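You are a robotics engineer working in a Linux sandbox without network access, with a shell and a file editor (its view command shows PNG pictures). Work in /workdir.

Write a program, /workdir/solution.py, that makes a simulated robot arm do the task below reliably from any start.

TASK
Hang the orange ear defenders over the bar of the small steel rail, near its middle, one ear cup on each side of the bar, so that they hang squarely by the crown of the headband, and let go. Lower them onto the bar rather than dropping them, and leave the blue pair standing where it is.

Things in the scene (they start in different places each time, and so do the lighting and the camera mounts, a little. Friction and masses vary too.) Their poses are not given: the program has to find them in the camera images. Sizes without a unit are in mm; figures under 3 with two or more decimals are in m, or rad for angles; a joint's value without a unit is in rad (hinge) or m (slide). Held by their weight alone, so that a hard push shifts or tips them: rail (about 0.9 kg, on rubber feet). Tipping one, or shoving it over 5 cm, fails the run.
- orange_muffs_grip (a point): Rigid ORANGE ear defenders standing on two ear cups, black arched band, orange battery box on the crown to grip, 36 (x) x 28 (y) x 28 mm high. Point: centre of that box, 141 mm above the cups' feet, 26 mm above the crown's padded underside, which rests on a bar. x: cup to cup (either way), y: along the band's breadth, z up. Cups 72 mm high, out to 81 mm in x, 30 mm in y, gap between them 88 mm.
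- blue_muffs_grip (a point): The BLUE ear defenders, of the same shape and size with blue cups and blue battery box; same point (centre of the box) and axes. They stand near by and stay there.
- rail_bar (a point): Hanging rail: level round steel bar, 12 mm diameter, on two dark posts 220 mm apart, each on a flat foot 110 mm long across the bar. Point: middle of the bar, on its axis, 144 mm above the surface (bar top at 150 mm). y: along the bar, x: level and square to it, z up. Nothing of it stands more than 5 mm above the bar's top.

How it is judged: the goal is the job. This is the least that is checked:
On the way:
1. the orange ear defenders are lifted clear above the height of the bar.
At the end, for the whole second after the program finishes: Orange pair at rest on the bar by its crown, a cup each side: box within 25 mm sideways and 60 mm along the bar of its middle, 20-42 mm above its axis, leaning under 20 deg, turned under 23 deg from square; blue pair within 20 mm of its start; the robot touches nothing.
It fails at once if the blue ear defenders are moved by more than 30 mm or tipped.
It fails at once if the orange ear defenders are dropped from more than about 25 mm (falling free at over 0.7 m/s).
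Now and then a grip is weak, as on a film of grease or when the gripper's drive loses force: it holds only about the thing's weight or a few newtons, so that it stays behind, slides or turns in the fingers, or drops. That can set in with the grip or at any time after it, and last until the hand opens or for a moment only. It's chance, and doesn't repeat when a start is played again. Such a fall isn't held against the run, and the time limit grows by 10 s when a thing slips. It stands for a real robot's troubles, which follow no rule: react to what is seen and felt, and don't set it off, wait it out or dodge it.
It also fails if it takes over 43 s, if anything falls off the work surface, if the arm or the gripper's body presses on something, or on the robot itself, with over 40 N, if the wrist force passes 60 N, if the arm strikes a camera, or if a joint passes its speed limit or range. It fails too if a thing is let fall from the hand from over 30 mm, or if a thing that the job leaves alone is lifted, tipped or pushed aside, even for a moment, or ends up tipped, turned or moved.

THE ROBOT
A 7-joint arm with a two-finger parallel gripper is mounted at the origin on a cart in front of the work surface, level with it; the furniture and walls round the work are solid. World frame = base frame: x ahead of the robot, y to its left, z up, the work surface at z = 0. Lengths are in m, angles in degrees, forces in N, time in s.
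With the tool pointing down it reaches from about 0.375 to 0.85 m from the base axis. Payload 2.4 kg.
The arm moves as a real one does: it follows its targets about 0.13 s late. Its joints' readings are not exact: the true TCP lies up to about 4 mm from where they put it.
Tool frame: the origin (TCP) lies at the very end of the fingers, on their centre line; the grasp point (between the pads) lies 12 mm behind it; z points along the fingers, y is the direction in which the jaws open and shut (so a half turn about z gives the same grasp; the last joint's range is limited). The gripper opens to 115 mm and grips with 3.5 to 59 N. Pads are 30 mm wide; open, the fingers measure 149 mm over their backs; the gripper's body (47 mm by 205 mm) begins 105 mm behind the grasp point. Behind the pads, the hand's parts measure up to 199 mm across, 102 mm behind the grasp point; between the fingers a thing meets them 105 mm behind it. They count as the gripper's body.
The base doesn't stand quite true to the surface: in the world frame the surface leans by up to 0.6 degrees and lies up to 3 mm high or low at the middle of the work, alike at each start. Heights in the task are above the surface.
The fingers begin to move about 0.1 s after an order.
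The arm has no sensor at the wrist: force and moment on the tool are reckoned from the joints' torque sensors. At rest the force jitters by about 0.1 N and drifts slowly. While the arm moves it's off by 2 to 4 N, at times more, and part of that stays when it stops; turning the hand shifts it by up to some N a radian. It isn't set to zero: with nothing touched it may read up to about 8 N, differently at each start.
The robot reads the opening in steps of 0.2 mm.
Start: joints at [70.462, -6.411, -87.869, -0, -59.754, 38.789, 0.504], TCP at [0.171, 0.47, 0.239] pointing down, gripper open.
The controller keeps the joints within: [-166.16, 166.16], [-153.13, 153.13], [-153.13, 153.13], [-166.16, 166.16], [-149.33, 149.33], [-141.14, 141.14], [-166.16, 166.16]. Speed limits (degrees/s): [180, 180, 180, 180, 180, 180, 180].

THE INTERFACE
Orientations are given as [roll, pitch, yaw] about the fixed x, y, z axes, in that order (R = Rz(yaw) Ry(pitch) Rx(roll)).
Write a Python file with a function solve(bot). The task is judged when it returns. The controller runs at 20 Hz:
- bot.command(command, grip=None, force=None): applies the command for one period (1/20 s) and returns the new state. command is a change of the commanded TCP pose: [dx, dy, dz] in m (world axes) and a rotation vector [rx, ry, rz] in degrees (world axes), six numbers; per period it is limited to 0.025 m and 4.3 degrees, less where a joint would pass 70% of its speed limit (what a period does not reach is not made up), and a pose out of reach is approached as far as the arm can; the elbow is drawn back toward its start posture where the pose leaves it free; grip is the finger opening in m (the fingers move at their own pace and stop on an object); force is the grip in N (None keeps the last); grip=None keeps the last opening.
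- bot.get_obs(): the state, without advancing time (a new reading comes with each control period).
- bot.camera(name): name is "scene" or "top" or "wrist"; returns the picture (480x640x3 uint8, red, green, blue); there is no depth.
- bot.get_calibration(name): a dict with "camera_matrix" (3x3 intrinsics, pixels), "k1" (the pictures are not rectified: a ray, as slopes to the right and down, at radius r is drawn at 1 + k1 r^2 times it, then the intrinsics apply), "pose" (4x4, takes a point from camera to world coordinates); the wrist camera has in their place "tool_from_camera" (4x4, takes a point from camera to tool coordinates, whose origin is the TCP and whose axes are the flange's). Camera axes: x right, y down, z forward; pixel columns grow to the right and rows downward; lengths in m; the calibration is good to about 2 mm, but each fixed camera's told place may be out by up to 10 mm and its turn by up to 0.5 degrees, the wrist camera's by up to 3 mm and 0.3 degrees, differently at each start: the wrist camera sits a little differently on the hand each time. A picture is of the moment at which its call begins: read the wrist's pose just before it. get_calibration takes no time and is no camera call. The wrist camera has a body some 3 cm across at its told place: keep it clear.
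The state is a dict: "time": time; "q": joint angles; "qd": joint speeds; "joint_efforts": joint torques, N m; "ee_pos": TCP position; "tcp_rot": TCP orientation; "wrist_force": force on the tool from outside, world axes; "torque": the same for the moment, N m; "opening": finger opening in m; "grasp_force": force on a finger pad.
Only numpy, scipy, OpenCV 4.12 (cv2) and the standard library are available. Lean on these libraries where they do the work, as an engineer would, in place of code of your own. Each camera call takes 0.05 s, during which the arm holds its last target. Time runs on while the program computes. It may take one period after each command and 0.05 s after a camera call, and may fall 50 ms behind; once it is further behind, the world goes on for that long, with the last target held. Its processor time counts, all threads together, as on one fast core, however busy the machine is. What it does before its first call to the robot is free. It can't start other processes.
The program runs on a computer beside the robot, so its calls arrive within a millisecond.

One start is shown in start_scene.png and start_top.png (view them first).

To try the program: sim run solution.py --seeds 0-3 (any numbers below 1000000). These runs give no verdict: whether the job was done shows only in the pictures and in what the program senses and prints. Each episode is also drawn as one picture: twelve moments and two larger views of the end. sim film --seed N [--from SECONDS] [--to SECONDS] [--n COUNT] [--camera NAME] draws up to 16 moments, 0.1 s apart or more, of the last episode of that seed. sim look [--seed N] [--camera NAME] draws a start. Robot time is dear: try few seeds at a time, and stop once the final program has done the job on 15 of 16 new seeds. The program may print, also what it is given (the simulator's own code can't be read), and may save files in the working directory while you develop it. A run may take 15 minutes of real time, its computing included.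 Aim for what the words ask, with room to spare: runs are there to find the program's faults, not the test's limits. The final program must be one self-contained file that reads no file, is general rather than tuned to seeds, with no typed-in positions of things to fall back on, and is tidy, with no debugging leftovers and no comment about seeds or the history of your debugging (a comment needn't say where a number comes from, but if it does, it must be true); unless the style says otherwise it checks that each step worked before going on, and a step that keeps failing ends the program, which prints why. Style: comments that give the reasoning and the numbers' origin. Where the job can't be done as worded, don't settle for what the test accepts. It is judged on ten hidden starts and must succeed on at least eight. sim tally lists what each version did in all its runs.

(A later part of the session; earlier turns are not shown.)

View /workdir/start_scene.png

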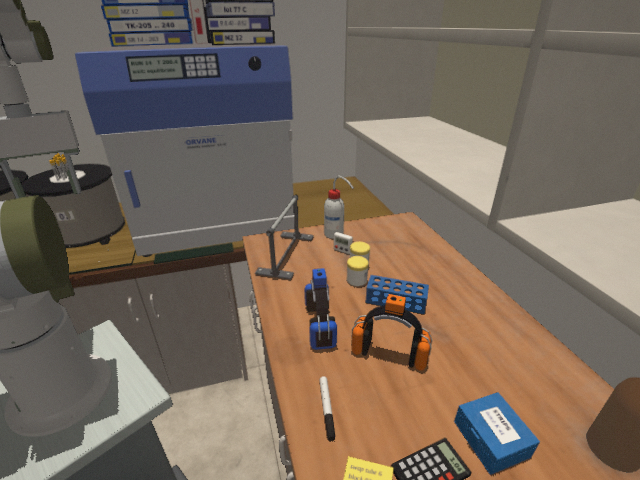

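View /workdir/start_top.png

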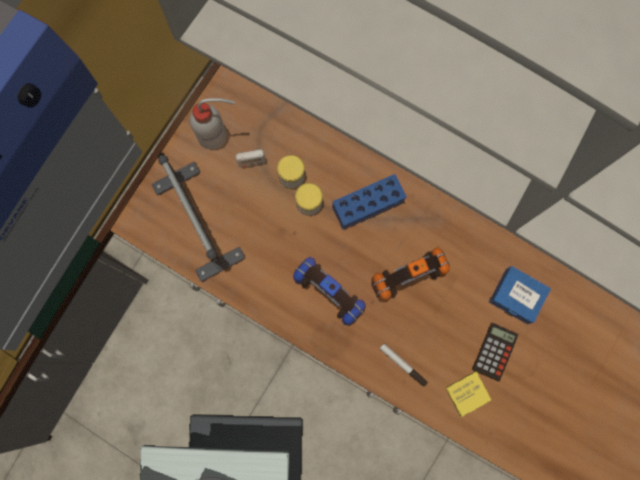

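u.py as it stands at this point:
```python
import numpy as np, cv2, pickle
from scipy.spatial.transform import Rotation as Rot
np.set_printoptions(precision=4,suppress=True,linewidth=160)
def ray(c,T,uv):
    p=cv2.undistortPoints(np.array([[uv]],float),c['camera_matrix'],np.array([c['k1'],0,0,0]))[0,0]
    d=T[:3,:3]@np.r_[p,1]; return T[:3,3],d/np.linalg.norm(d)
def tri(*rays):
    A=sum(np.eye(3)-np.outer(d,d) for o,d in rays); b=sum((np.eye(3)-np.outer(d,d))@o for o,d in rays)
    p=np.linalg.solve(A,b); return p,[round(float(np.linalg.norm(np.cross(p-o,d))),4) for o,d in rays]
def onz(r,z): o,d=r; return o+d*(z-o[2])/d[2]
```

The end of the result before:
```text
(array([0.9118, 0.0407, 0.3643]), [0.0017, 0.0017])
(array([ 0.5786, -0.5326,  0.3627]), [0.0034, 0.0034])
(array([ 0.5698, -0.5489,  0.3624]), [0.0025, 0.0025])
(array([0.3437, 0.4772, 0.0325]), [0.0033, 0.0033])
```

```bash
cd /workdir; cat > probe2.py <<'E'
import numpy as np, cv2, pickle
from scipy.spatial.transform import Rotation as Rot
def solve(bot):
    np.set_printoptions(precision=4,suppress=True,linewidth=170)
    log=[];pics=[]
    def cmd(c,**k):
        o=bot.command(c,**k); log.append((np.array(c),o)); return o
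    for i in range(10): o=cmd([0]*6)
    def show(n):
        o=bot.get_obs(); print(n,round(o['time'],2),o['ee_pos'],o['tcp_rot'],o['q'].round(1),o['wrist_force'].round(2),o['opening'],o['grasp_force'])
    show('start')
    def go(p,yaw,T,wait=10):
        o=bot.get_obs(); R=Rot.from_euler('xyz',[180,0,yaw],degrees=True)
        d=np.r_[np.array(p)-o['ee_pos'],(R*Rot.from_euler('xyz',o['tcp_rot'],degrees=True).inv()).as_rotvec(degrees=True)]
        s=np.linspace(0,1,int(T*20)+1); s=10*s**3-15*s**4+6*s**5
        for k in np.diff(s): cmd(d*k)
        for i in range(wait): cmd([0]*6)
        show(str(p))
    def snap(names=('wrist','scene','top')):
        for n in names:
            o=bot.get_obs(); pics.append((n,o,bot.get_calibration(n),bot.camera(n)))
    go([0.42,0.13,0.29],-140,1.6); snap()
    go([0.66,0.04,0.27],-90,1.5); snap()
    go([0.66,0.04,0.21],-90,0.7); snap()
    go([0.60,0.0,0.27],-90,0.7,4)
    go([0.47,-0.39,0.25],-180,2.0); snap()
    go([0.49,-0.40,0.18],-180,0.8); snap()
    pickle.dump((log,pics),open('/workdir/d/p2.pkl','wb'))
E
sim run probe2.py --seeds 0
python3 -c "
from u import *
log,pics=pickle.load(open('d/p2.pkl','rb'))
im=[p[3][...,::-1] for p in pics]
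cv2.imwrite('a.png',np.vstack([np.hstack(im[i*3:i*3+3]) for i in range(1,5)]))"
```

View /workdir/a.png

```text
seed 0: ran (12.55 s)
  peaks (forces smoothed over 0.04 s; joint_speed as a share of its limit): {'wrist_N': 2.44, 'joint_speed': 0.43}
  printed:
    start 0.5 [0.1686 0.4642 0.2297] [ 179.9246   -1.0751 -110.0251] [ 70.5  -6.1 -88.5   0.1 -59.9  38.8   0.5] [ 2.1   2.84 -7.2 ] 0.115344 0.0
    [0.42, 0.13, 0.29] 2.6 [0.4224 0.1357 0.2987] [-179.9239    1.0651 -139.9673] [ 18.  -16.  -89.    0.3 -65.2  40.8 -21.9] [ 3.19  2.87 -7.34] 0.115344 0.0
    [0.66, 0.04, 0.27] 4.75 [0.6601 0.0401 0.2687] [179.8688   0.0222 -90.0121] [  3.8  19.5 -58.9   0.  -49.2  52.5 -86.1] [-0.52  3.5  -7.31] 0.115344 0.0
    [0.66, 0.04, 0.21] 6.1 [0.6602 0.0397 0.2109] [-179.9059   -0.0037  -90.0203] [  3.8  19.3 -65.3  -0.  -48.2  47.1 -86.1] [ 0.06  5.03 -6.55] 0.115344 0.0
    [0.6, 0.0, 0.27] 7.15 [0.6003 0.0005 0.2684] [179.9584  -0.024  -89.9546] [  0.5   9.4 -69.8  -0.  -53.4  47.5 -89.6] [ 0.52  3.87 -6.14] 0.115344 0.0
    [0.47, -0.39, 0.25] 9.65 [ 0.4695 -0.39    0.2514] [-179.972    -0.0063 -179.9845] [-39.3  10.9 -70.   -0.  -52.5  46.6 -39.3] [ 5.46  0.   -6.37] 0.115344 0.0
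    [0.49, -0.4, 0.18] 11.1 [ 0.4905 -0.3999  0.1801] [ 179.9862    0.0687 -179.9979] [-38.8  15.3 -73.    0.1 -49.4  42.2 -38.8] [ 4.96 -0.61 -7.04] 0.115344 0.0
seed 0 drawn, picture: /workdir/pics/film_2_0.png
1 run
```

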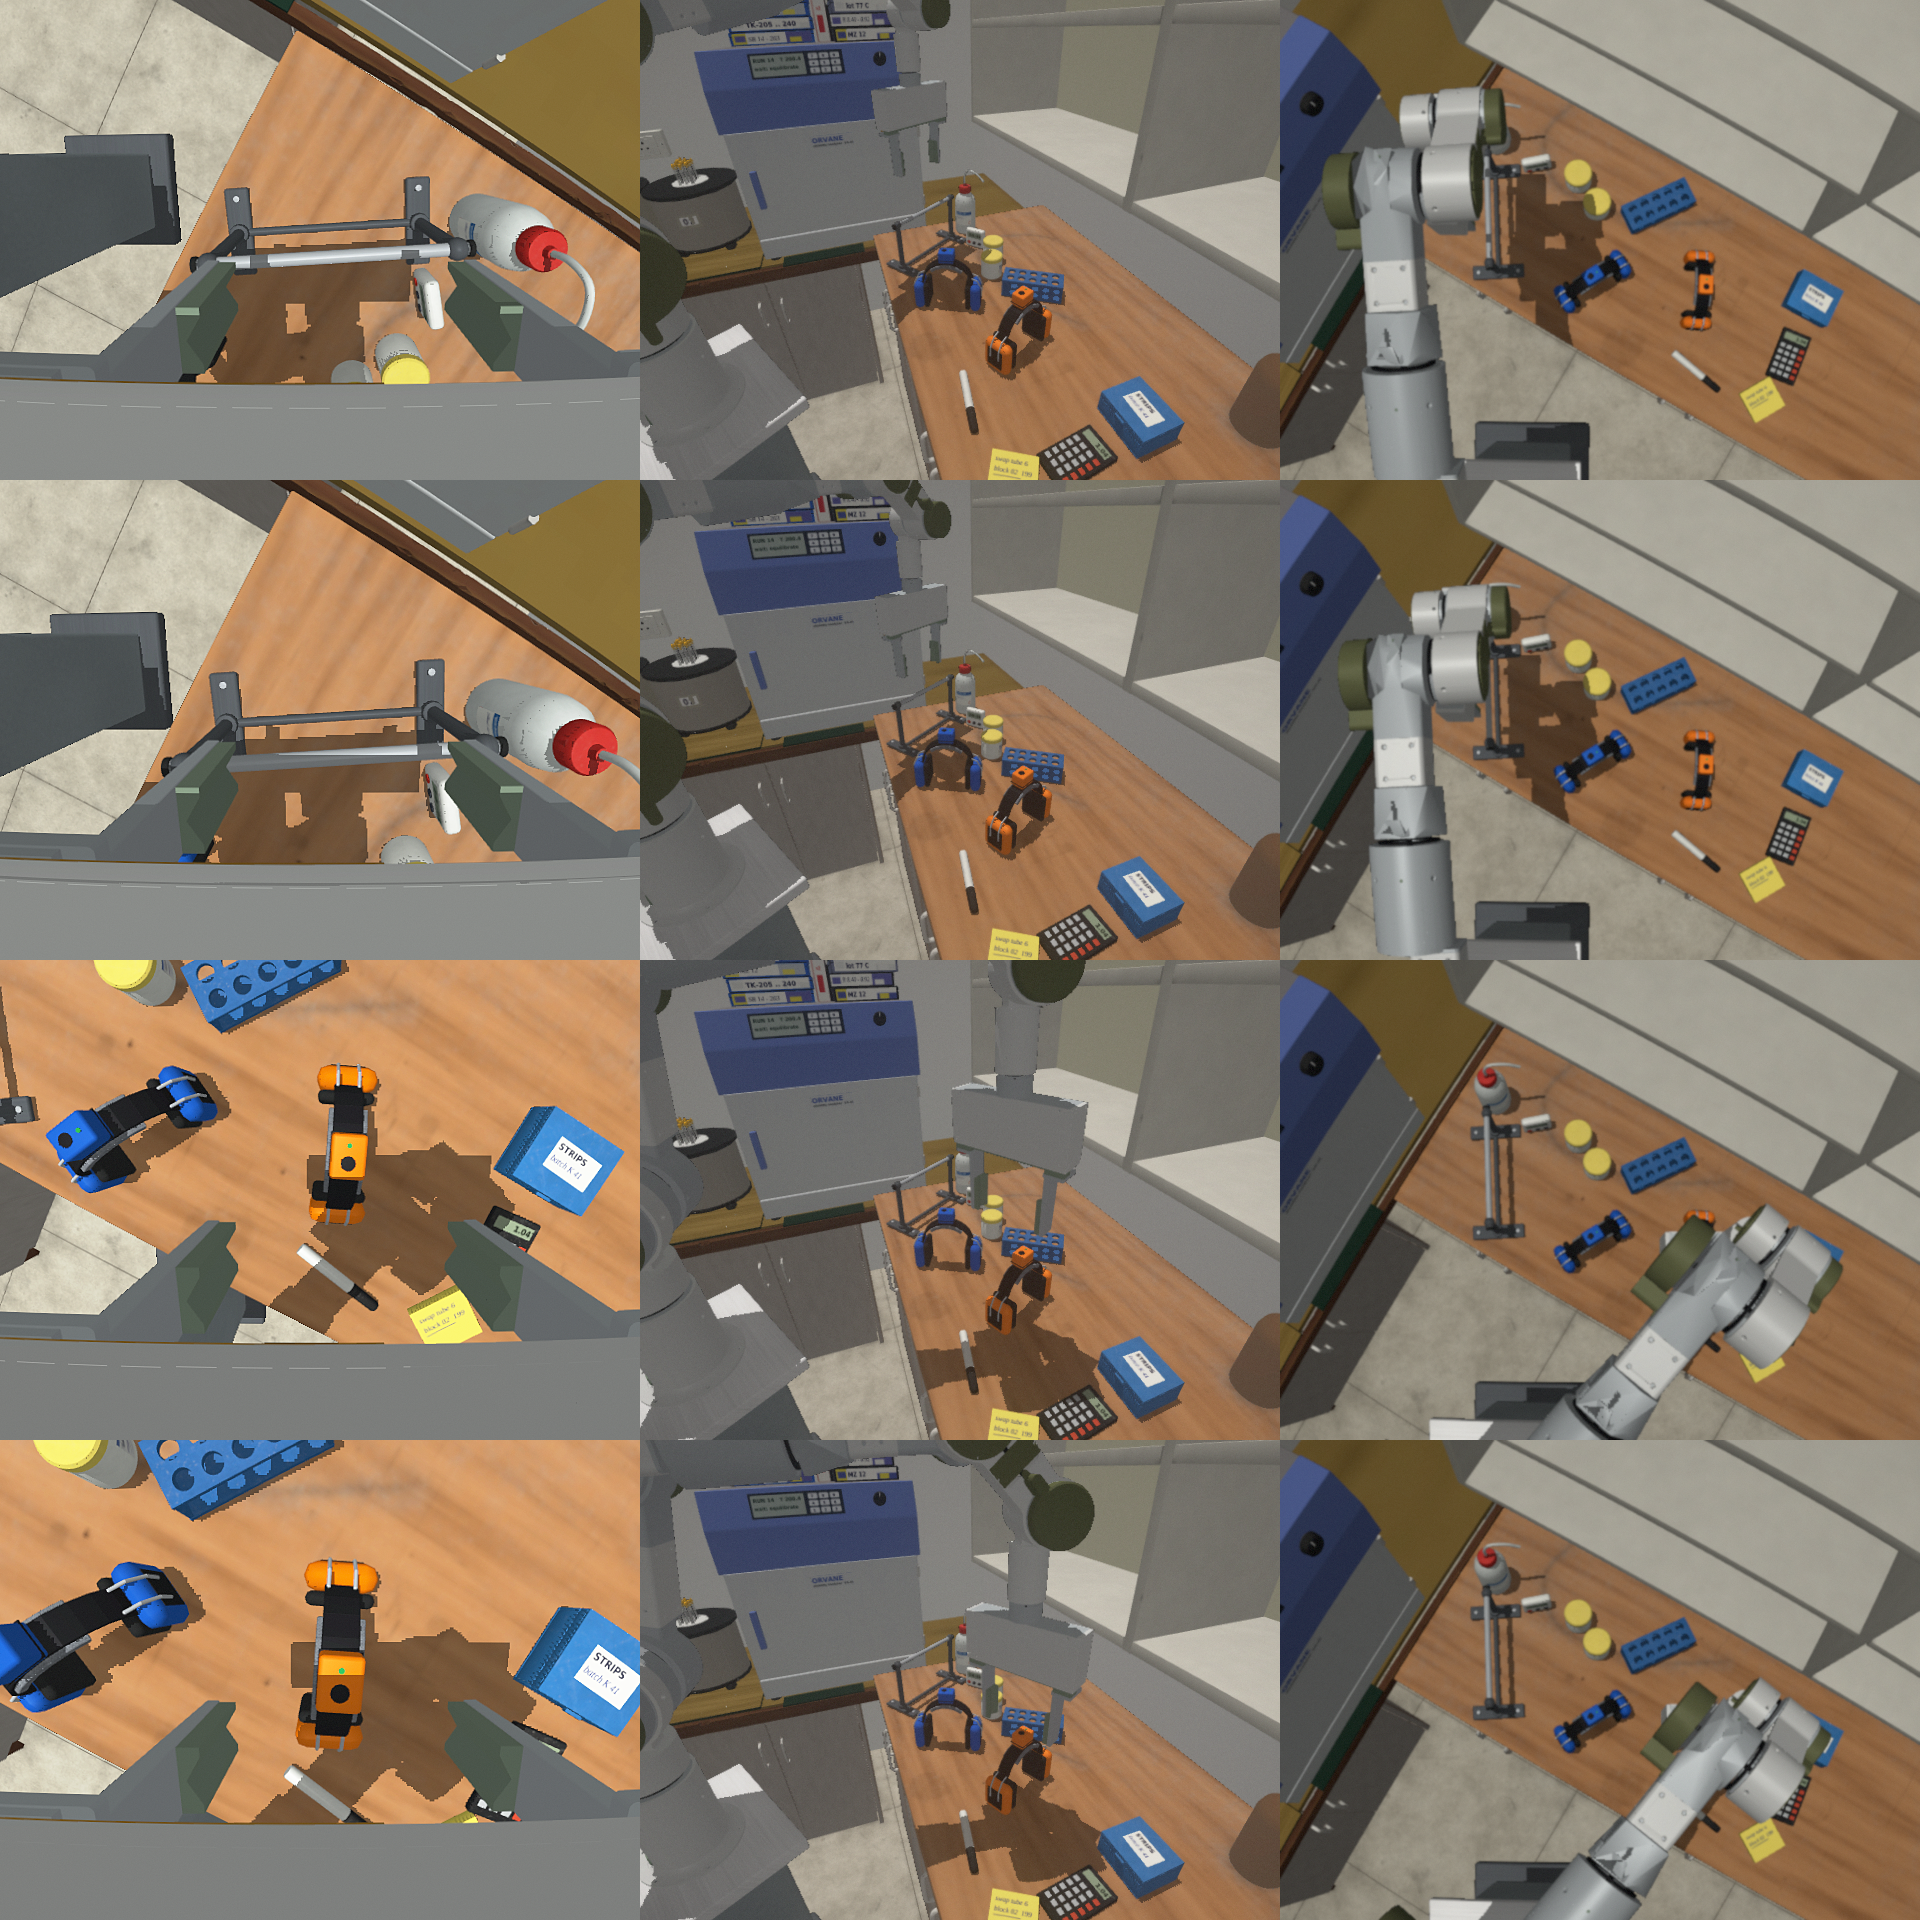

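```bash
cd /workdir; python3 -c "
from u import *
log,pics=pickle.load(open('d/p2.pkl','rb'))
def crop(im,x,y,w,h,f): return cv2.resize(im[y:y+h,x:x+w],None,fx=f,fy=f,interpolation=cv2.INTER_CUBIC)
P=[p[3][...,::-1] for p in pics]
a=np.hstack([crop(P[12],260,105,160,220,4),crop(P[9],30,70,200,220,4),crop(cv2.imread('pics/look_4.png'),350,295,110,110,8)[:,:480]])
b=np.hstack([crop(P[3],170,160,320,140,4),crop(cv2.imread('pics/look_10.png'),335,280,112,98,40/7)])
cv2.imwrite('a.png',np.vstack([a,b]))
for c,o in log[150:200:2]: print(round(o['time'],2),c[:3]*1000,o['ee_pos'],o['wrist_force'].round(1))
"
```

View /workdir/a.png

View /workdir/pics/film_2_0.png

```text
8.0 [ -5.7364 -17.1924  -0.8082] [ 0.5649 -0.1023  0.2656] [ 2.3  6.  -5.9]
8.1 [ -6.036  -18.0904  -0.8504] [ 0.554  -0.1353  0.2642] [ 3.9  5.3 -6.8]
8.2 [ -6.0968 -18.2728  -0.8589] [ 0.5422 -0.1706  0.2627] [ 3.5  4.7 -5.6]
8.3 [ -5.9152 -17.7285  -0.8333] [ 0.5294 -0.2067  0.2612] [ 5.   4.4 -7.5]
8.4 [ -5.5021 -16.4905  -0.7752] [ 0.5155 -0.2418  0.2607] [ 4.4  3.6 -5.5]
8.5 [ -4.8833 -14.6357  -0.688 ] [ 0.5034 -0.2752  0.2568] [ 5.7  3.8 -7.3]
8.6 [ -4.0989 -12.2849  -0.5775] [ 0.4938 -0.3064  0.2554] [ 6.3  0.6 -6.6]
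8.7 [-3.204  -9.6027 -0.4514] [ 0.4847 -0.3329  0.254 ] [ 5.5  1.8 -5.8]
8.8 [-2.2682 -6.798  -0.3195] [ 0.4773 -0.3543  0.2527] [ 6.5  1.2 -6.9]
8.9 [-1.3757 -4.1232 -0.1938] [ 0.4718 -0.3703  0.2517] [ 5.8 -0.6 -7. ]
9.0 [-0.6256 -1.8749 -0.0881] [ 0.4685 -0.381   0.2513] [ 4.9  0.2 -6.3]
9.1 [-0.1313 -0.3935 -0.0185] [ 0.4682 -0.3871  0.2514] [ 5.9  0.7 -7.2]
9.2 [0 0 0] [ 0.4684 -0.3892  0.2514] [ 6.   0.4 -5.9]
9.3 [0 0 0] [ 0.469  -0.3896  0.2515] [ 5.9  0.7 -5.6]
9.4 [0 0 0] [ 0.4692 -0.3899  0.2516] [ 6.1  0.8 -6.6]
9.5 [0 0 0] [ 0.4694 -0.3899  0.2515] [ 5.8  0.7 -7. ]
9.6 [0 0 0] [ 0.4694 -0.39    0.2514] [ 5.6  0.3 -6.5]
9.85 [ 0.0461 -0.0213 -0.1584] [ 0.4692 -0.3904  0.2514] [ 6.1 -0.1 -6.2]
9.95 [ 0.6793 -0.314  -2.3363] [ 0.4694 -0.3905  0.2513] [ 5.6 -0.5 -5.8]
10.05 [ 1.5881 -0.7341 -5.4622] [ 0.4703 -0.391   0.2503] [ 4.5  1.3 -5.6]
10.15 [ 2.2593 -1.0444 -7.7709] [ 0.474  -0.3941  0.2443] [ 6.2 -0.1 -3.2]
10.25 [ 2.4078 -1.113  -8.2816] [ 0.4765 -0.396   0.2285] [ 5.4 -0.7 -4.8]
10.35 [ 1.9766 -0.9137 -6.7984] [ 0.4795 -0.3976  0.2097] [ 5.  -1.2 -5.5]
10.45 [ 1.1367 -0.5254 -3.9095] [ 0.4839 -0.3985  0.1939] [ 5.6  0.8 -6.4]
10.55 [ 0.2872 -0.1328 -0.9879] [ 0.487  -0.3991  0.1836] [ 5.5 -0.  -5.6]
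```

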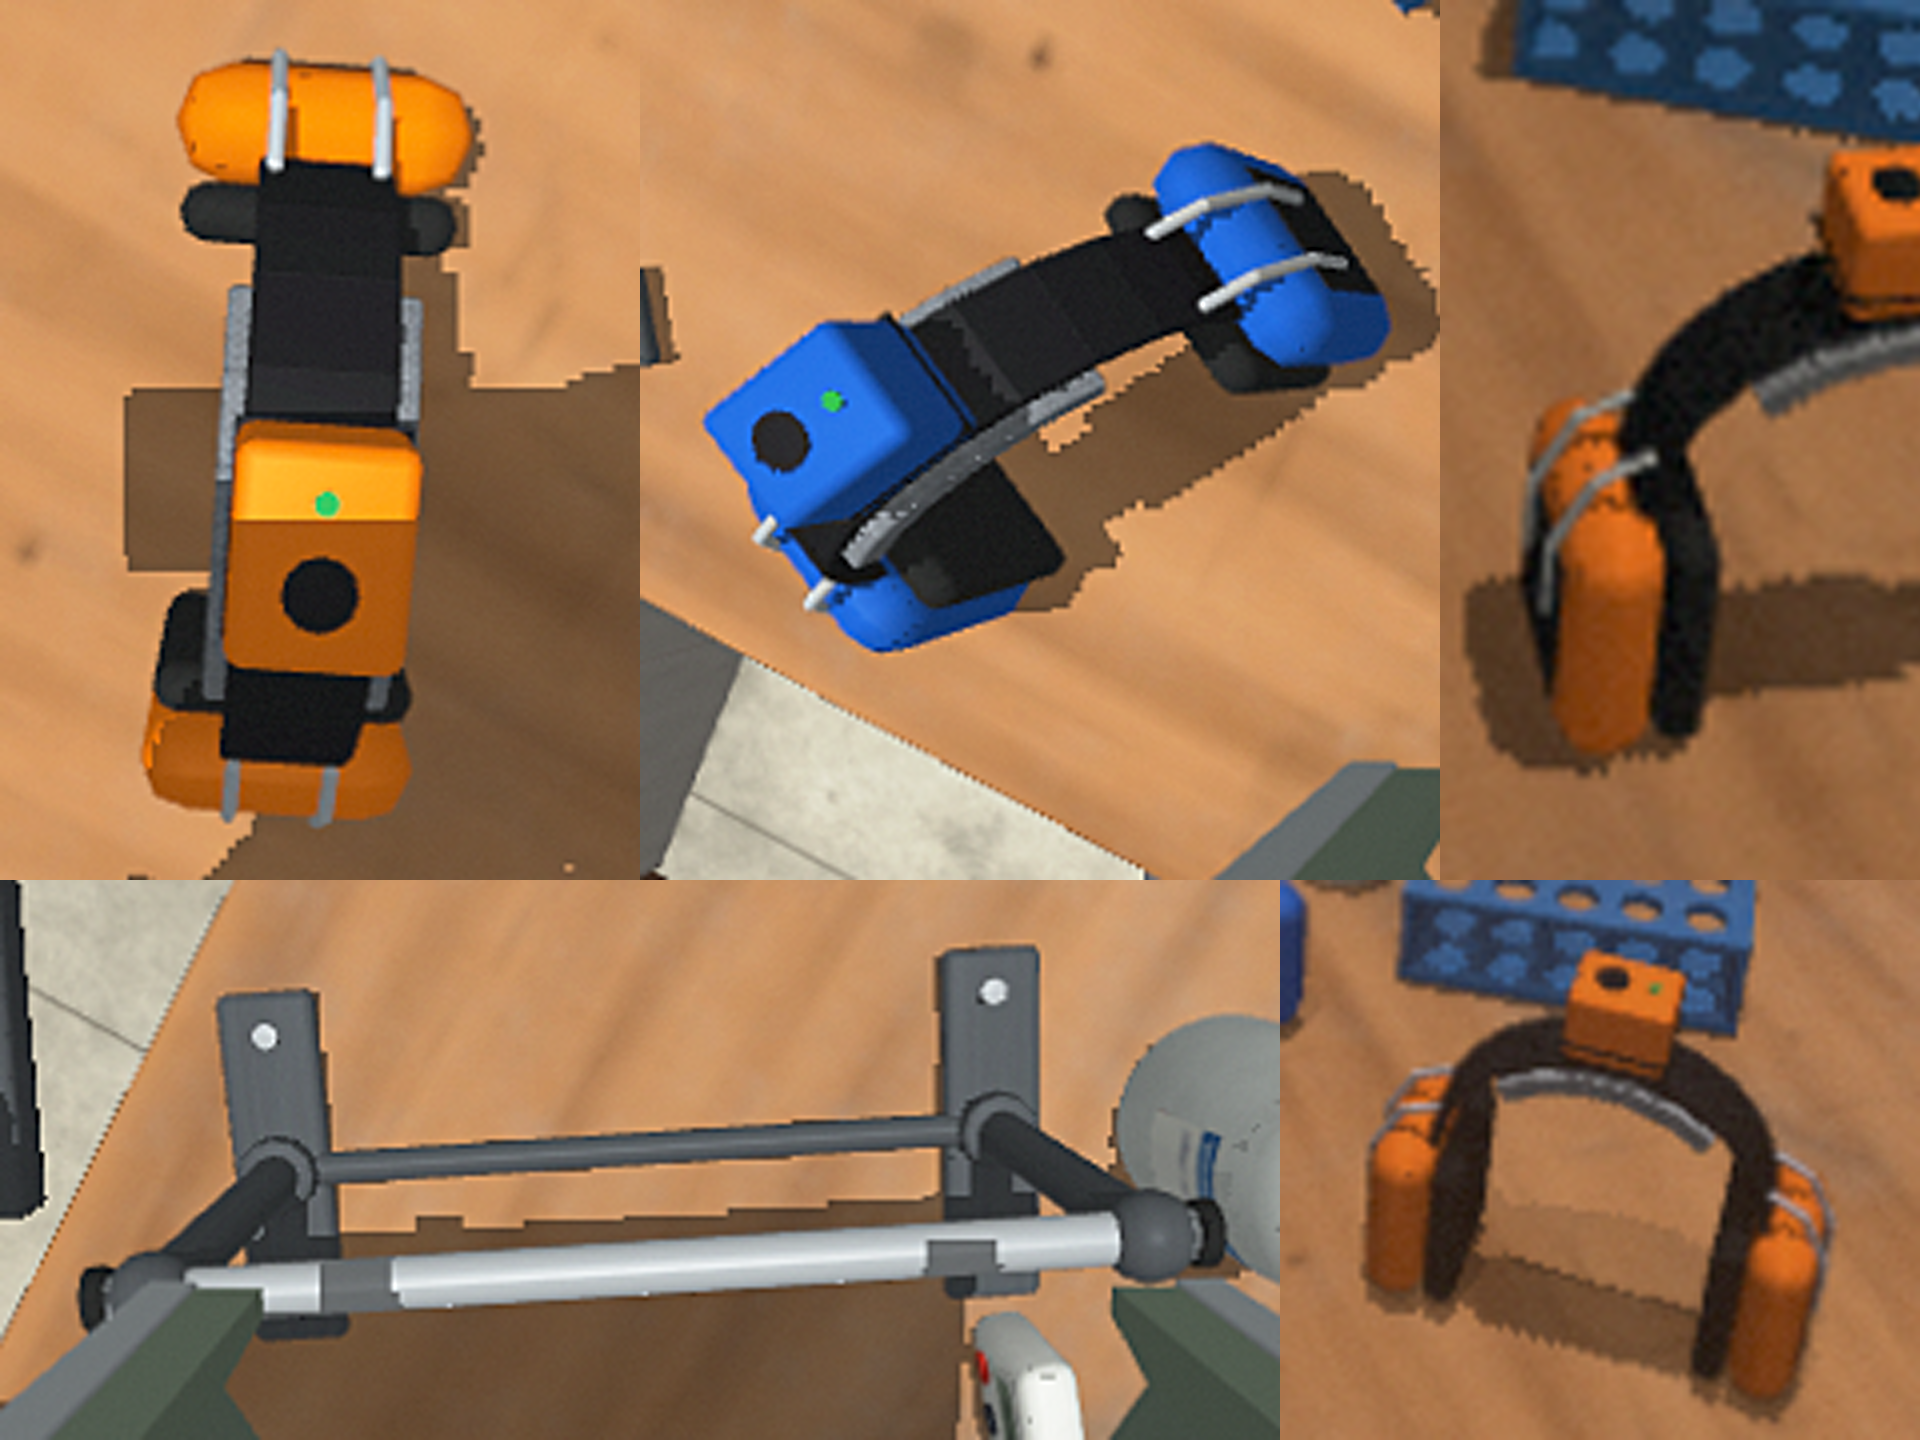

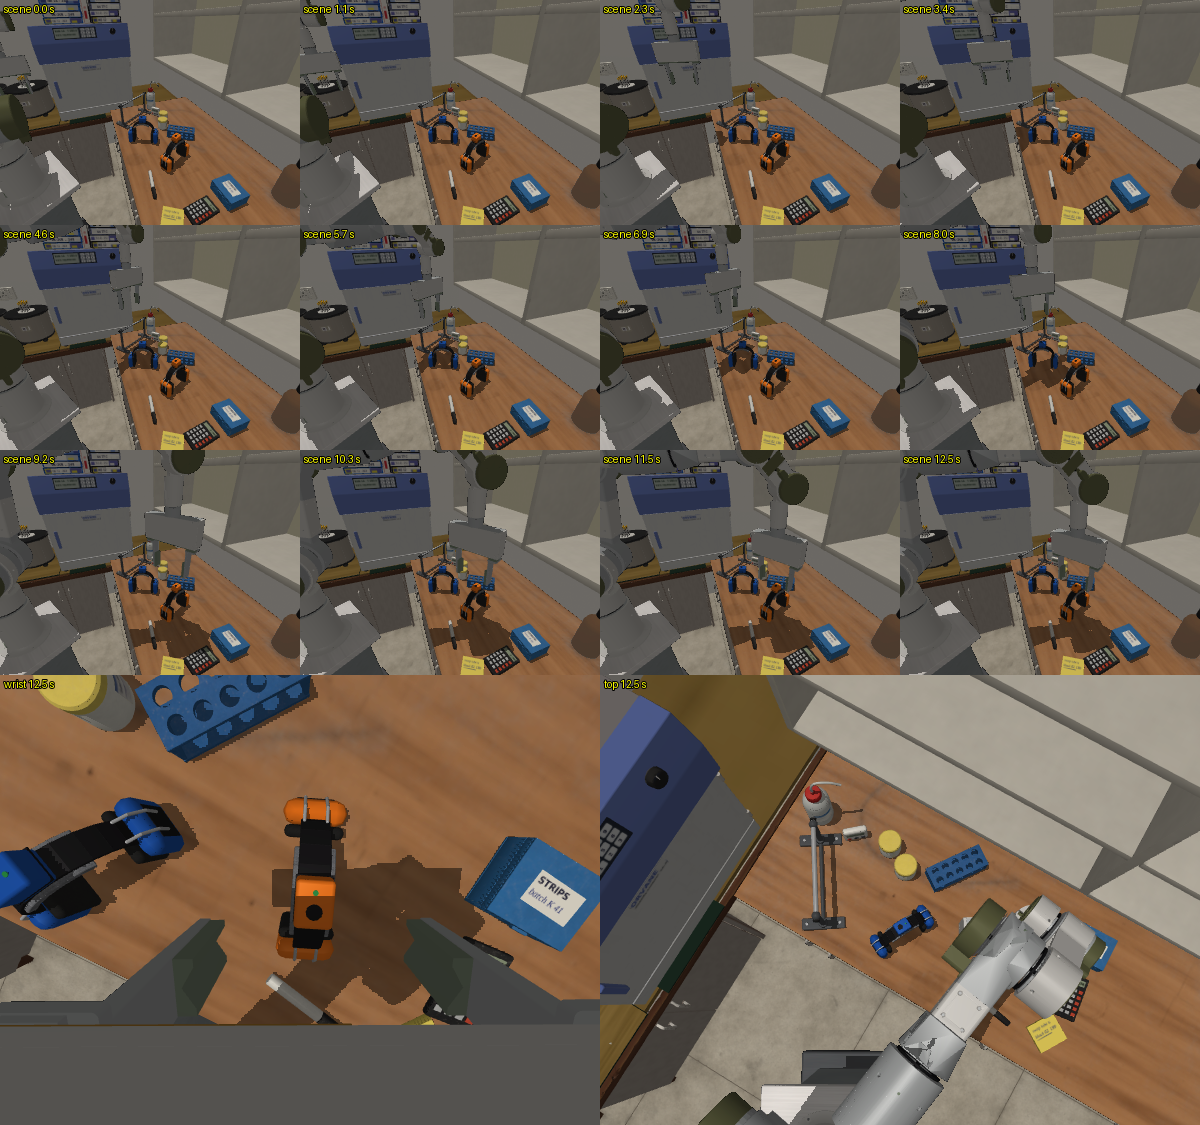

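```bash
cd /workdir; cat > vis.py <<'E'
import itertools

import cv2
import numpy as np
from scipy.optimize import minimize
from scipy.spatial.transform import Rotation

ORANGE, GREY = 1, 2


def pose(position=(0, 0, 0), turn=(0, 0, 0)):
    """4x4 transform from a position and [roll, pitch, yaw] in degrees."""
    T = np.eye(4)
    T[:3, :3] = Rotation.from_euler("xyz", turn, degrees=True).as_matrix()
    T[:3, 3] = position
    return T


def apply(T, points):
    return np.asarray(points) @ T[:3, :3].T + T[:3, 3]


def block(centre, size, bevel=0.0):
    """Corners (m) of a box given in mm, its edges cut back by `bevel`."""
    signs = np.array(list(itertools.product((-1, 1), repeat=3)))
    cuts = bevel * np.vstack([1 - np.eye(3), 0.3 * np.ones((1, 3)) * 1.4]) if bevel else np.zeros((1, 3))
    return np.vstack([centre + signs * (np.array(size) / 2 - cut) for cut in cuts]) / 1000


def rod(a, b, radius):
    """Corners (m) of a round rod from a to b (mm), which lies along one axis."""
    angle = np.arange(12) * np.pi / 6
    across = np.eye(3)[np.equal(a, b)]
    ring = radius * np.c_[np.cos(angle), np.sin(angle)] @ across
    return np.vstack([a + ring, b + ring]) / 1000


def arch(top, thickness, breadth, span, pieces, a=60, c=66):
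    angles = np.radians(np.linspace(-span, span, pieces + 1))
    rims = [[((a - t) * np.sin(q), y, c + (top - c - t) * np.cos(q))
             for t in (0, thickness) for y in (-breadth / 2, breadth / 2)] for q in angles]
    return [np.array(p + q) / 1000 for p, q in zip(rims, rims[1:])]


def muffs(cx=68.5,cw=25,cb=10,kx=50,kw=12,ky=54,kz=66,a=62,c=66,bb=26,span=80,pb=34,ps=45,bev=2):
  return ([(ORANGE, block((0, 0, 141), (36, 28, 28), bev))]
         + [(ORANGE, block((s * cx, 0, 36), (cw, 60, 72), cb)) for s in (-1, 1)]
         + [(GREY, block((s * kx, 0, 36), (kw, ky, kz), 4)) for s in (-1, 1)]
         + [(GREY, p) for p in arch(127, 5, bb, span, 6,a,c) + arch(121, 6, pb, ps, 2,a-6,c)])
def rail(fw=26,fh=8,tz=18,tr=4,pr=7,br=11):
  return ([(GREY, rod((0, -124, 144), (0, 124, 144), 6)), (GREY, rod((0, -110, tz), (0, 110, tz), tr))]
        + [(GREY, part) for y in (-110, 110) for part in (
            rod((0, y, 0), (0, y, 144), pr), block((0, y, 144), (2*br,)*3, br*.55), block((0, y, fh/2+2), (110, fw, fh)))])
MUFFS=muffs();RAIL=rail()

class View:
    def __init__(self, picture, calibration, camera_pose):
        self.K, self.k1 = np.array(calibration["camera_matrix"]), calibration["k1"]
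        self.from_world = np.linalg.inv(camera_pose)
        self.picture=picture
        red, green, blue = cv2.split(picture.astype(np.float32))
        warmth = (red - blue) / (red + blue + 10)
        wood = np.median(warmth[::4, ::4][(warmth > 0.2)[::4, ::4] & (red > 1.25 * green)[::4, ::4]])
        self.wood=wood; self.warmth=warmth
        self.maps = {ORANGE: np.clip((warmth - wood - 0.14) / 0.06, -1, 1),
                     GREY: np.clip((0.2 - np.abs(warmth - (wood-0.38))) / 0.1, -1, 1)}

    def project(self, points):
        p = apply(self.from_world, points)
        slopes = p[..., :2] / np.maximum(p[..., 2:], 0.01)
        r2 = np.minimum((slopes ** 2).sum(-1, keepdims=True), 1.0)
        return slopes * (1 + self.k1 * r2) * self.K[[0, 1], [0, 1]] + self.K[:2, 2]

    def render(self, model, T, origin=(0,0), shape=(480,640), zoom=1):
        lab=np.zeros(shape,np.uint8)
        pts=[apply(T,p) for _,p in model]
        depth=[np.linalg.norm(apply(self.from_world,p.mean(0))) for p in pts]
        for i in np.argsort(depth)[::-1]:
            uv=((self.project(pts[i])-origin+.5)*zoom-.5)
            cv2.fillConvexPoly(lab,cv2.convexHull(np.round(uv*16).astype(np.int32)),model[i][0],shift=4)
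        return lab
E
cat > t1.py <<'E'
from u import *
from vis import *
log,pics=pickle.load(open('d/p2.pkl','rb'))
V=[]
for n,o,c,im in pics:
    T=pose(o['ee_pos'],o['tcp_rot'])@c['tool_from_camera'] if n=='wrist' else c['pose']
    V.append(View(im,c,T)); print(n,V[-1].wood)
def show(v): return np.dstack([v.maps[GREY]*127+127,v.maps[GREY]*0,v.maps[ORANGE]*127+127]).astype(np.uint8)
cv2.imwrite('a.png',np.vstack([np.hstack([show(V[i]) for i in r]) for r in ((0,1,2),(3,9,12))]))
E
python3 t1.py
```

View /workdir/a.png

```text
wrist 0.32659933
scene 0.3243243
top 0.3448276
wrist 0.31756756
scene 0.32244897
top 0.34497815
wrist 0.31764707
scene 0.32270917
top 0.34513274
wrist 0.3452381
scene 0.31578946
top 0.34234235
wrist 0.3452381
scene 0.31598514
top 0.34246576
```

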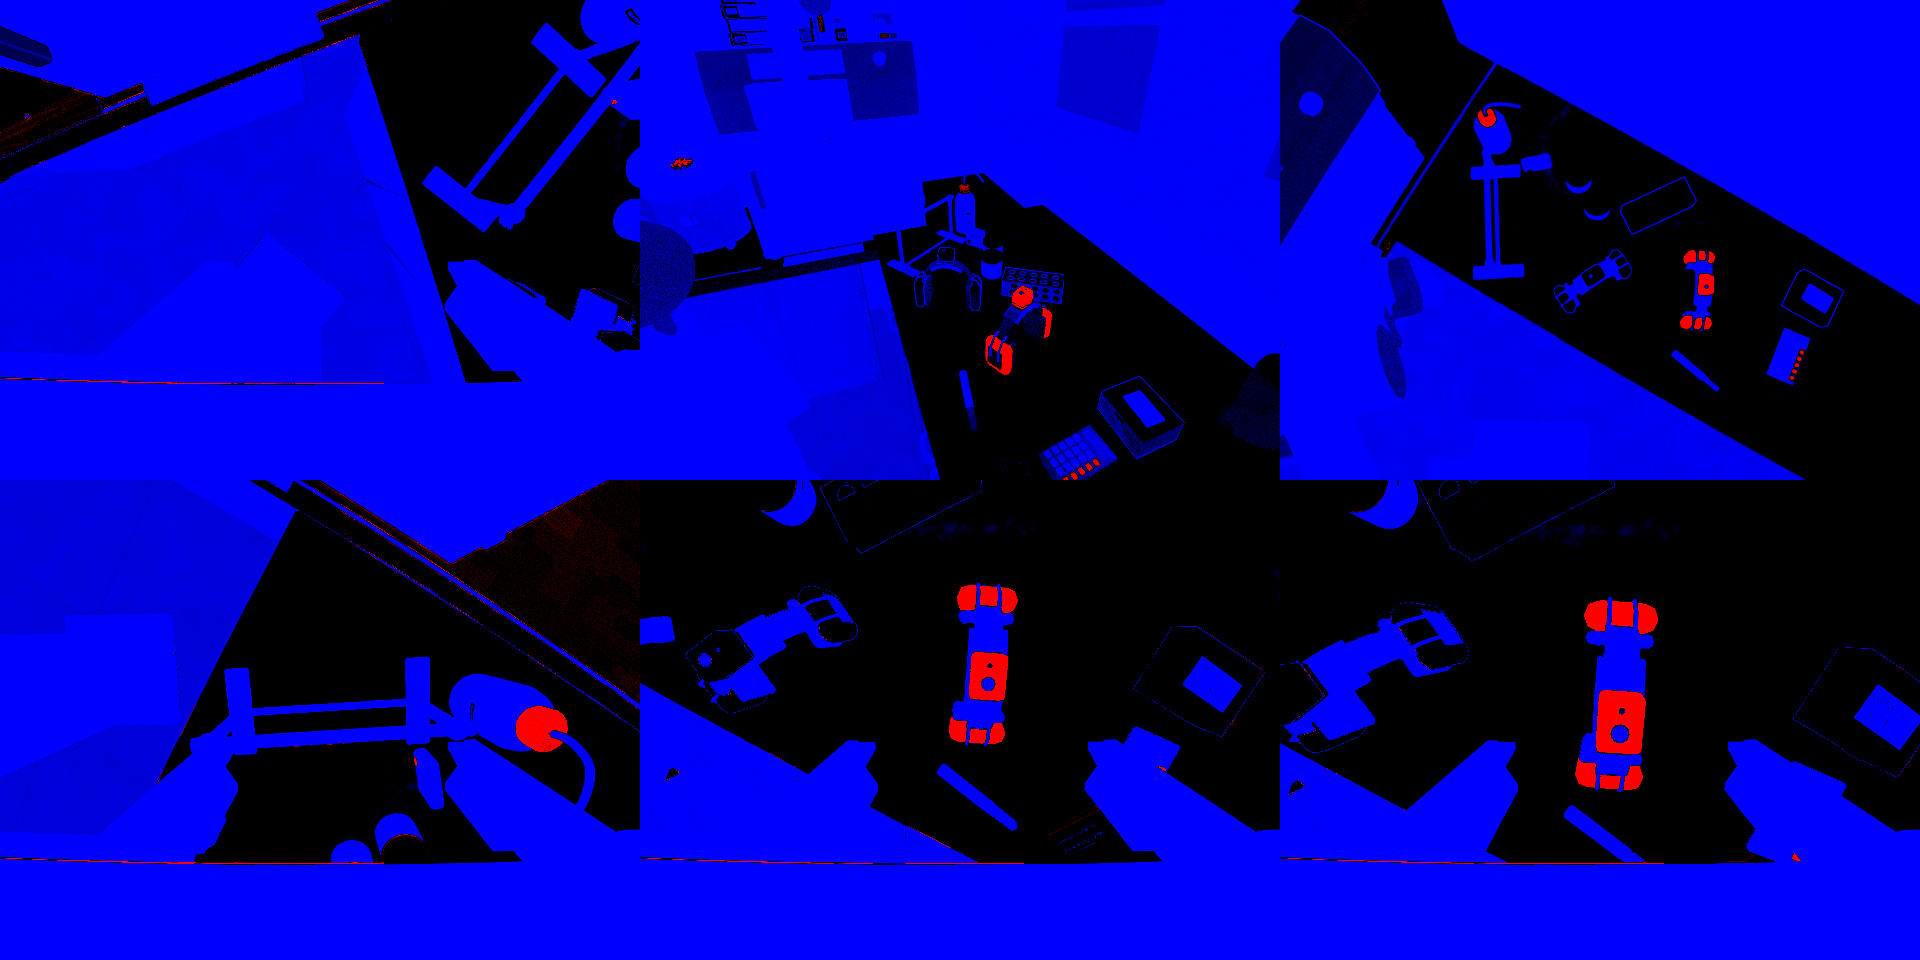

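```bash
cd /workdir; cat > t2.py <<'E'
from u import *
from vis import *
log,pics=pickle.load(open('d/p2.pkl','rb'))
V=[]
for n,o,c,im in pics:
    T=pose(o['ee_pos'],o['tcp_rot'])@c['tool_from_camera'] if n=='wrist' else c['pose']
    V.append(View(im,c,T))
def sc(v,model,T,Z=3):
    uv=v.project(apply(T,np.vstack([p for _,p in model])))
    lo=np.maximum(uv.min(0).astype(int)-2,0); hi=np.minimum(uv.max(0).astype(int)+3,[640,480])
    lab=v.render(model,T,lo,((hi[1]-lo[1])*Z,(hi[0]-lo[0])*Z),Z)
    return sum((cv2.resize(v.maps[k][lo[1]:hi[1],lo[0]:hi[0]],None,fx=Z,fy=Z)*(lab==k)).sum() for k in (1,2))/Z/Z
def over(v,model,T,Z=4):
    uv=v.project(apply(T,np.vstack([p for _,p in model])))
    lo=np.maximum(uv.min(0).astype(int)-8,0); hi=np.minimum(uv.max(0).astype(int)+8,[640,480])
    lab=v.render(model,T,lo,((hi[1]-lo[1])*Z,(hi[0]-lo[0])*Z),Z)
    im=cv2.resize(v.picture[lo[1]:hi[1],lo[0]:hi[0],::-1],None,fx=Z,fy=Z)
    im[cv2.morphologyEx(lab,cv2.MORPH_GRADIENT,np.ones((2,2)))>0]=(0,255,0)
    return im
P=lambda x:pose(x[:3]/1000,(0,0,x[3]))
import inspect
def run(f,views,x0):
    d={k:p.default for k,p in inspect.signature(f).parameters.items()}
    X=[]
    for i in views:
        r=minimize(lambda x:-sc(V[i],f(),P(x)),x0,method='Nelder-Mead',options=dict(initial_simplex=np.vstack([x0,x0+np.eye(4)*6]),xatol=.1,fatol=2)); X.append(r.x); print(i,r.x,r.fun,r.nfev)
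    for it in range(3):
        for k in d:
            c=[d[k]+s*(1 if d[k]>20 else .5) for s in range(-4,5)]
            c=[q for q in c if q>0]
            d[k]=c[np.argmax([sum(sc(V[i],f(**{**d,k:q}),P(x))*(4 if i%3 else 1) for i,x in zip(views,X)) for q in c])]
        m=f(**d)
        for j,i in enumerate(views):
            x0=X[j];r=minimize(lambda x:-sc(V[i],m,P(x)),x0,method='Nelder-Mead',options=dict(initial_simplex=np.vstack([x0,x0+np.eye(4)*2]),xatol=.1,fatol=2)); X[j]=r.x
        print(d,np.array(X))
    return [over(V[i],m,P(x),4 if f is muffs else 3) for i,x in zip(views,X)]
ims=run(muffs,[9,12,1,2],np.array([510,-400,0,-3.]))
ims2=run(rail,[0,1],np.array([680,35,0,92.]))
out=np.zeros((1600,1900,3),np.uint8)
for y,row in ((0,ims),(850,ims2)):
    x=0
    for im in row: im=im[:800 if y==0 else 750]; out[y:y+im.shape[0],x:x+im.shape[1]]=im; x+=im.shape[1]
cv2.imwrite('a.png',out)
E
time python3 t2.py
```

View /workdir/a.png

```text
9 [ 504.1605 -400.3908   -2.0571   -4.022 ] -5657.80712890625 138
12 [ 504.1146 -400.6708   -0.1135   -4.0665] -8315.0498046875 113
1 [ 514.2025 -398.7108   -3.1388   -4.6187] -66.5007553100586 74
2 [ 512.6108 -400.2642    2.1411   -4.2177] -1007.5140991210938 66
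{'cx': 67.5, 'cw': 26, 'cb': 10.0, 'kx': 51, 'kw': 10.0, 'ky': 54, 'kz': 62, 'a': 62, 'c': 69, 'bb': 24, 'span': 80, 'pb': 34, 'ps': 43, 'bev': 2.0} [[ 504.2636 -400.2809   -0.4487   -4.1088]
 [ 504.3245 -400.6966    0.9657   -4.0832]
 [ 513.259  -399.0267   -2.5331   -5.0084]
 [ 512.5353 -400.3244   -0.3186   -4.0347]]
{'cx': 67.5, 'cw': 25, 'cb': 9.5, 'kx': 51, 'kw': 10.0, 'ky': 54, 'kz': 62, 'a': 62, 'c': 69, 'bb': 24, 'span': 80, 'pb': 34, 'ps': 43, 'bev': 2.5} [[ 504.3542 -400.2829    0.1356   -4.1251]
 [ 504.4494 -400.6608    1.7232   -4.1772]
 [ 513.3529 -398.967    -2.6056   -4.9944]
 [ 512.5086 -400.5139   -0.229    -4.1551]]
{'cx': 67.5, 'cw': 25, 'cb': 9.5, 'kx': 51, 'kw': 10.0, 'ky': 54, 'kz': 62, 'a': 62, 'c': 69, 'bb': 24, 'span': 80, 'pb': 34, 'ps': 42, 'bev': 2.5} [[ 504.3676 -400.2926    0.0737   -4.0912]
 [ 504.4404 -400.6857    1.8444   -4.0712]
 [ 513.4556 -398.9681   -2.7296   -5.0025]
 [ 512.5171 -400.4932   -0.6306   -4.2572]]
0 [650.695   29.9085  17.0451  93.8059] -7378.828125 136
1 [659.0746  19.1439   6.6874  93.6067] -805.8290405273438 119
{'fw': 24, 'fh': 7.0, 'tz': 16.0, 'tr': 4.5, 'pr': 7.0, 'br': 9.5} [[651.8441  25.5646   8.6236  93.9843]
 [659.8898  19.8794   5.5822  93.7827]]
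{'fw': 25, 'fh': 7.5, 'tz': 14.0, 'tr': 4.5, 'pr': 7.0, 'br': 9.5} [[652.7724  24.0295   5.6814  93.781 ]
 [659.6206  20.197    6.5519  93.5285]]
{'fw': 26, 'fh': 7.0, 'tz': 12.0, 'tr': 4.5, 'pr': 7.0, 'br': 9.5} [[653.4491  23.859    5.4486  93.8677]
 [660.1407  21.4208   6.5288  93.2134]]

real	0m8.353s
user	0m8.444s
sys	0m0.239s
```

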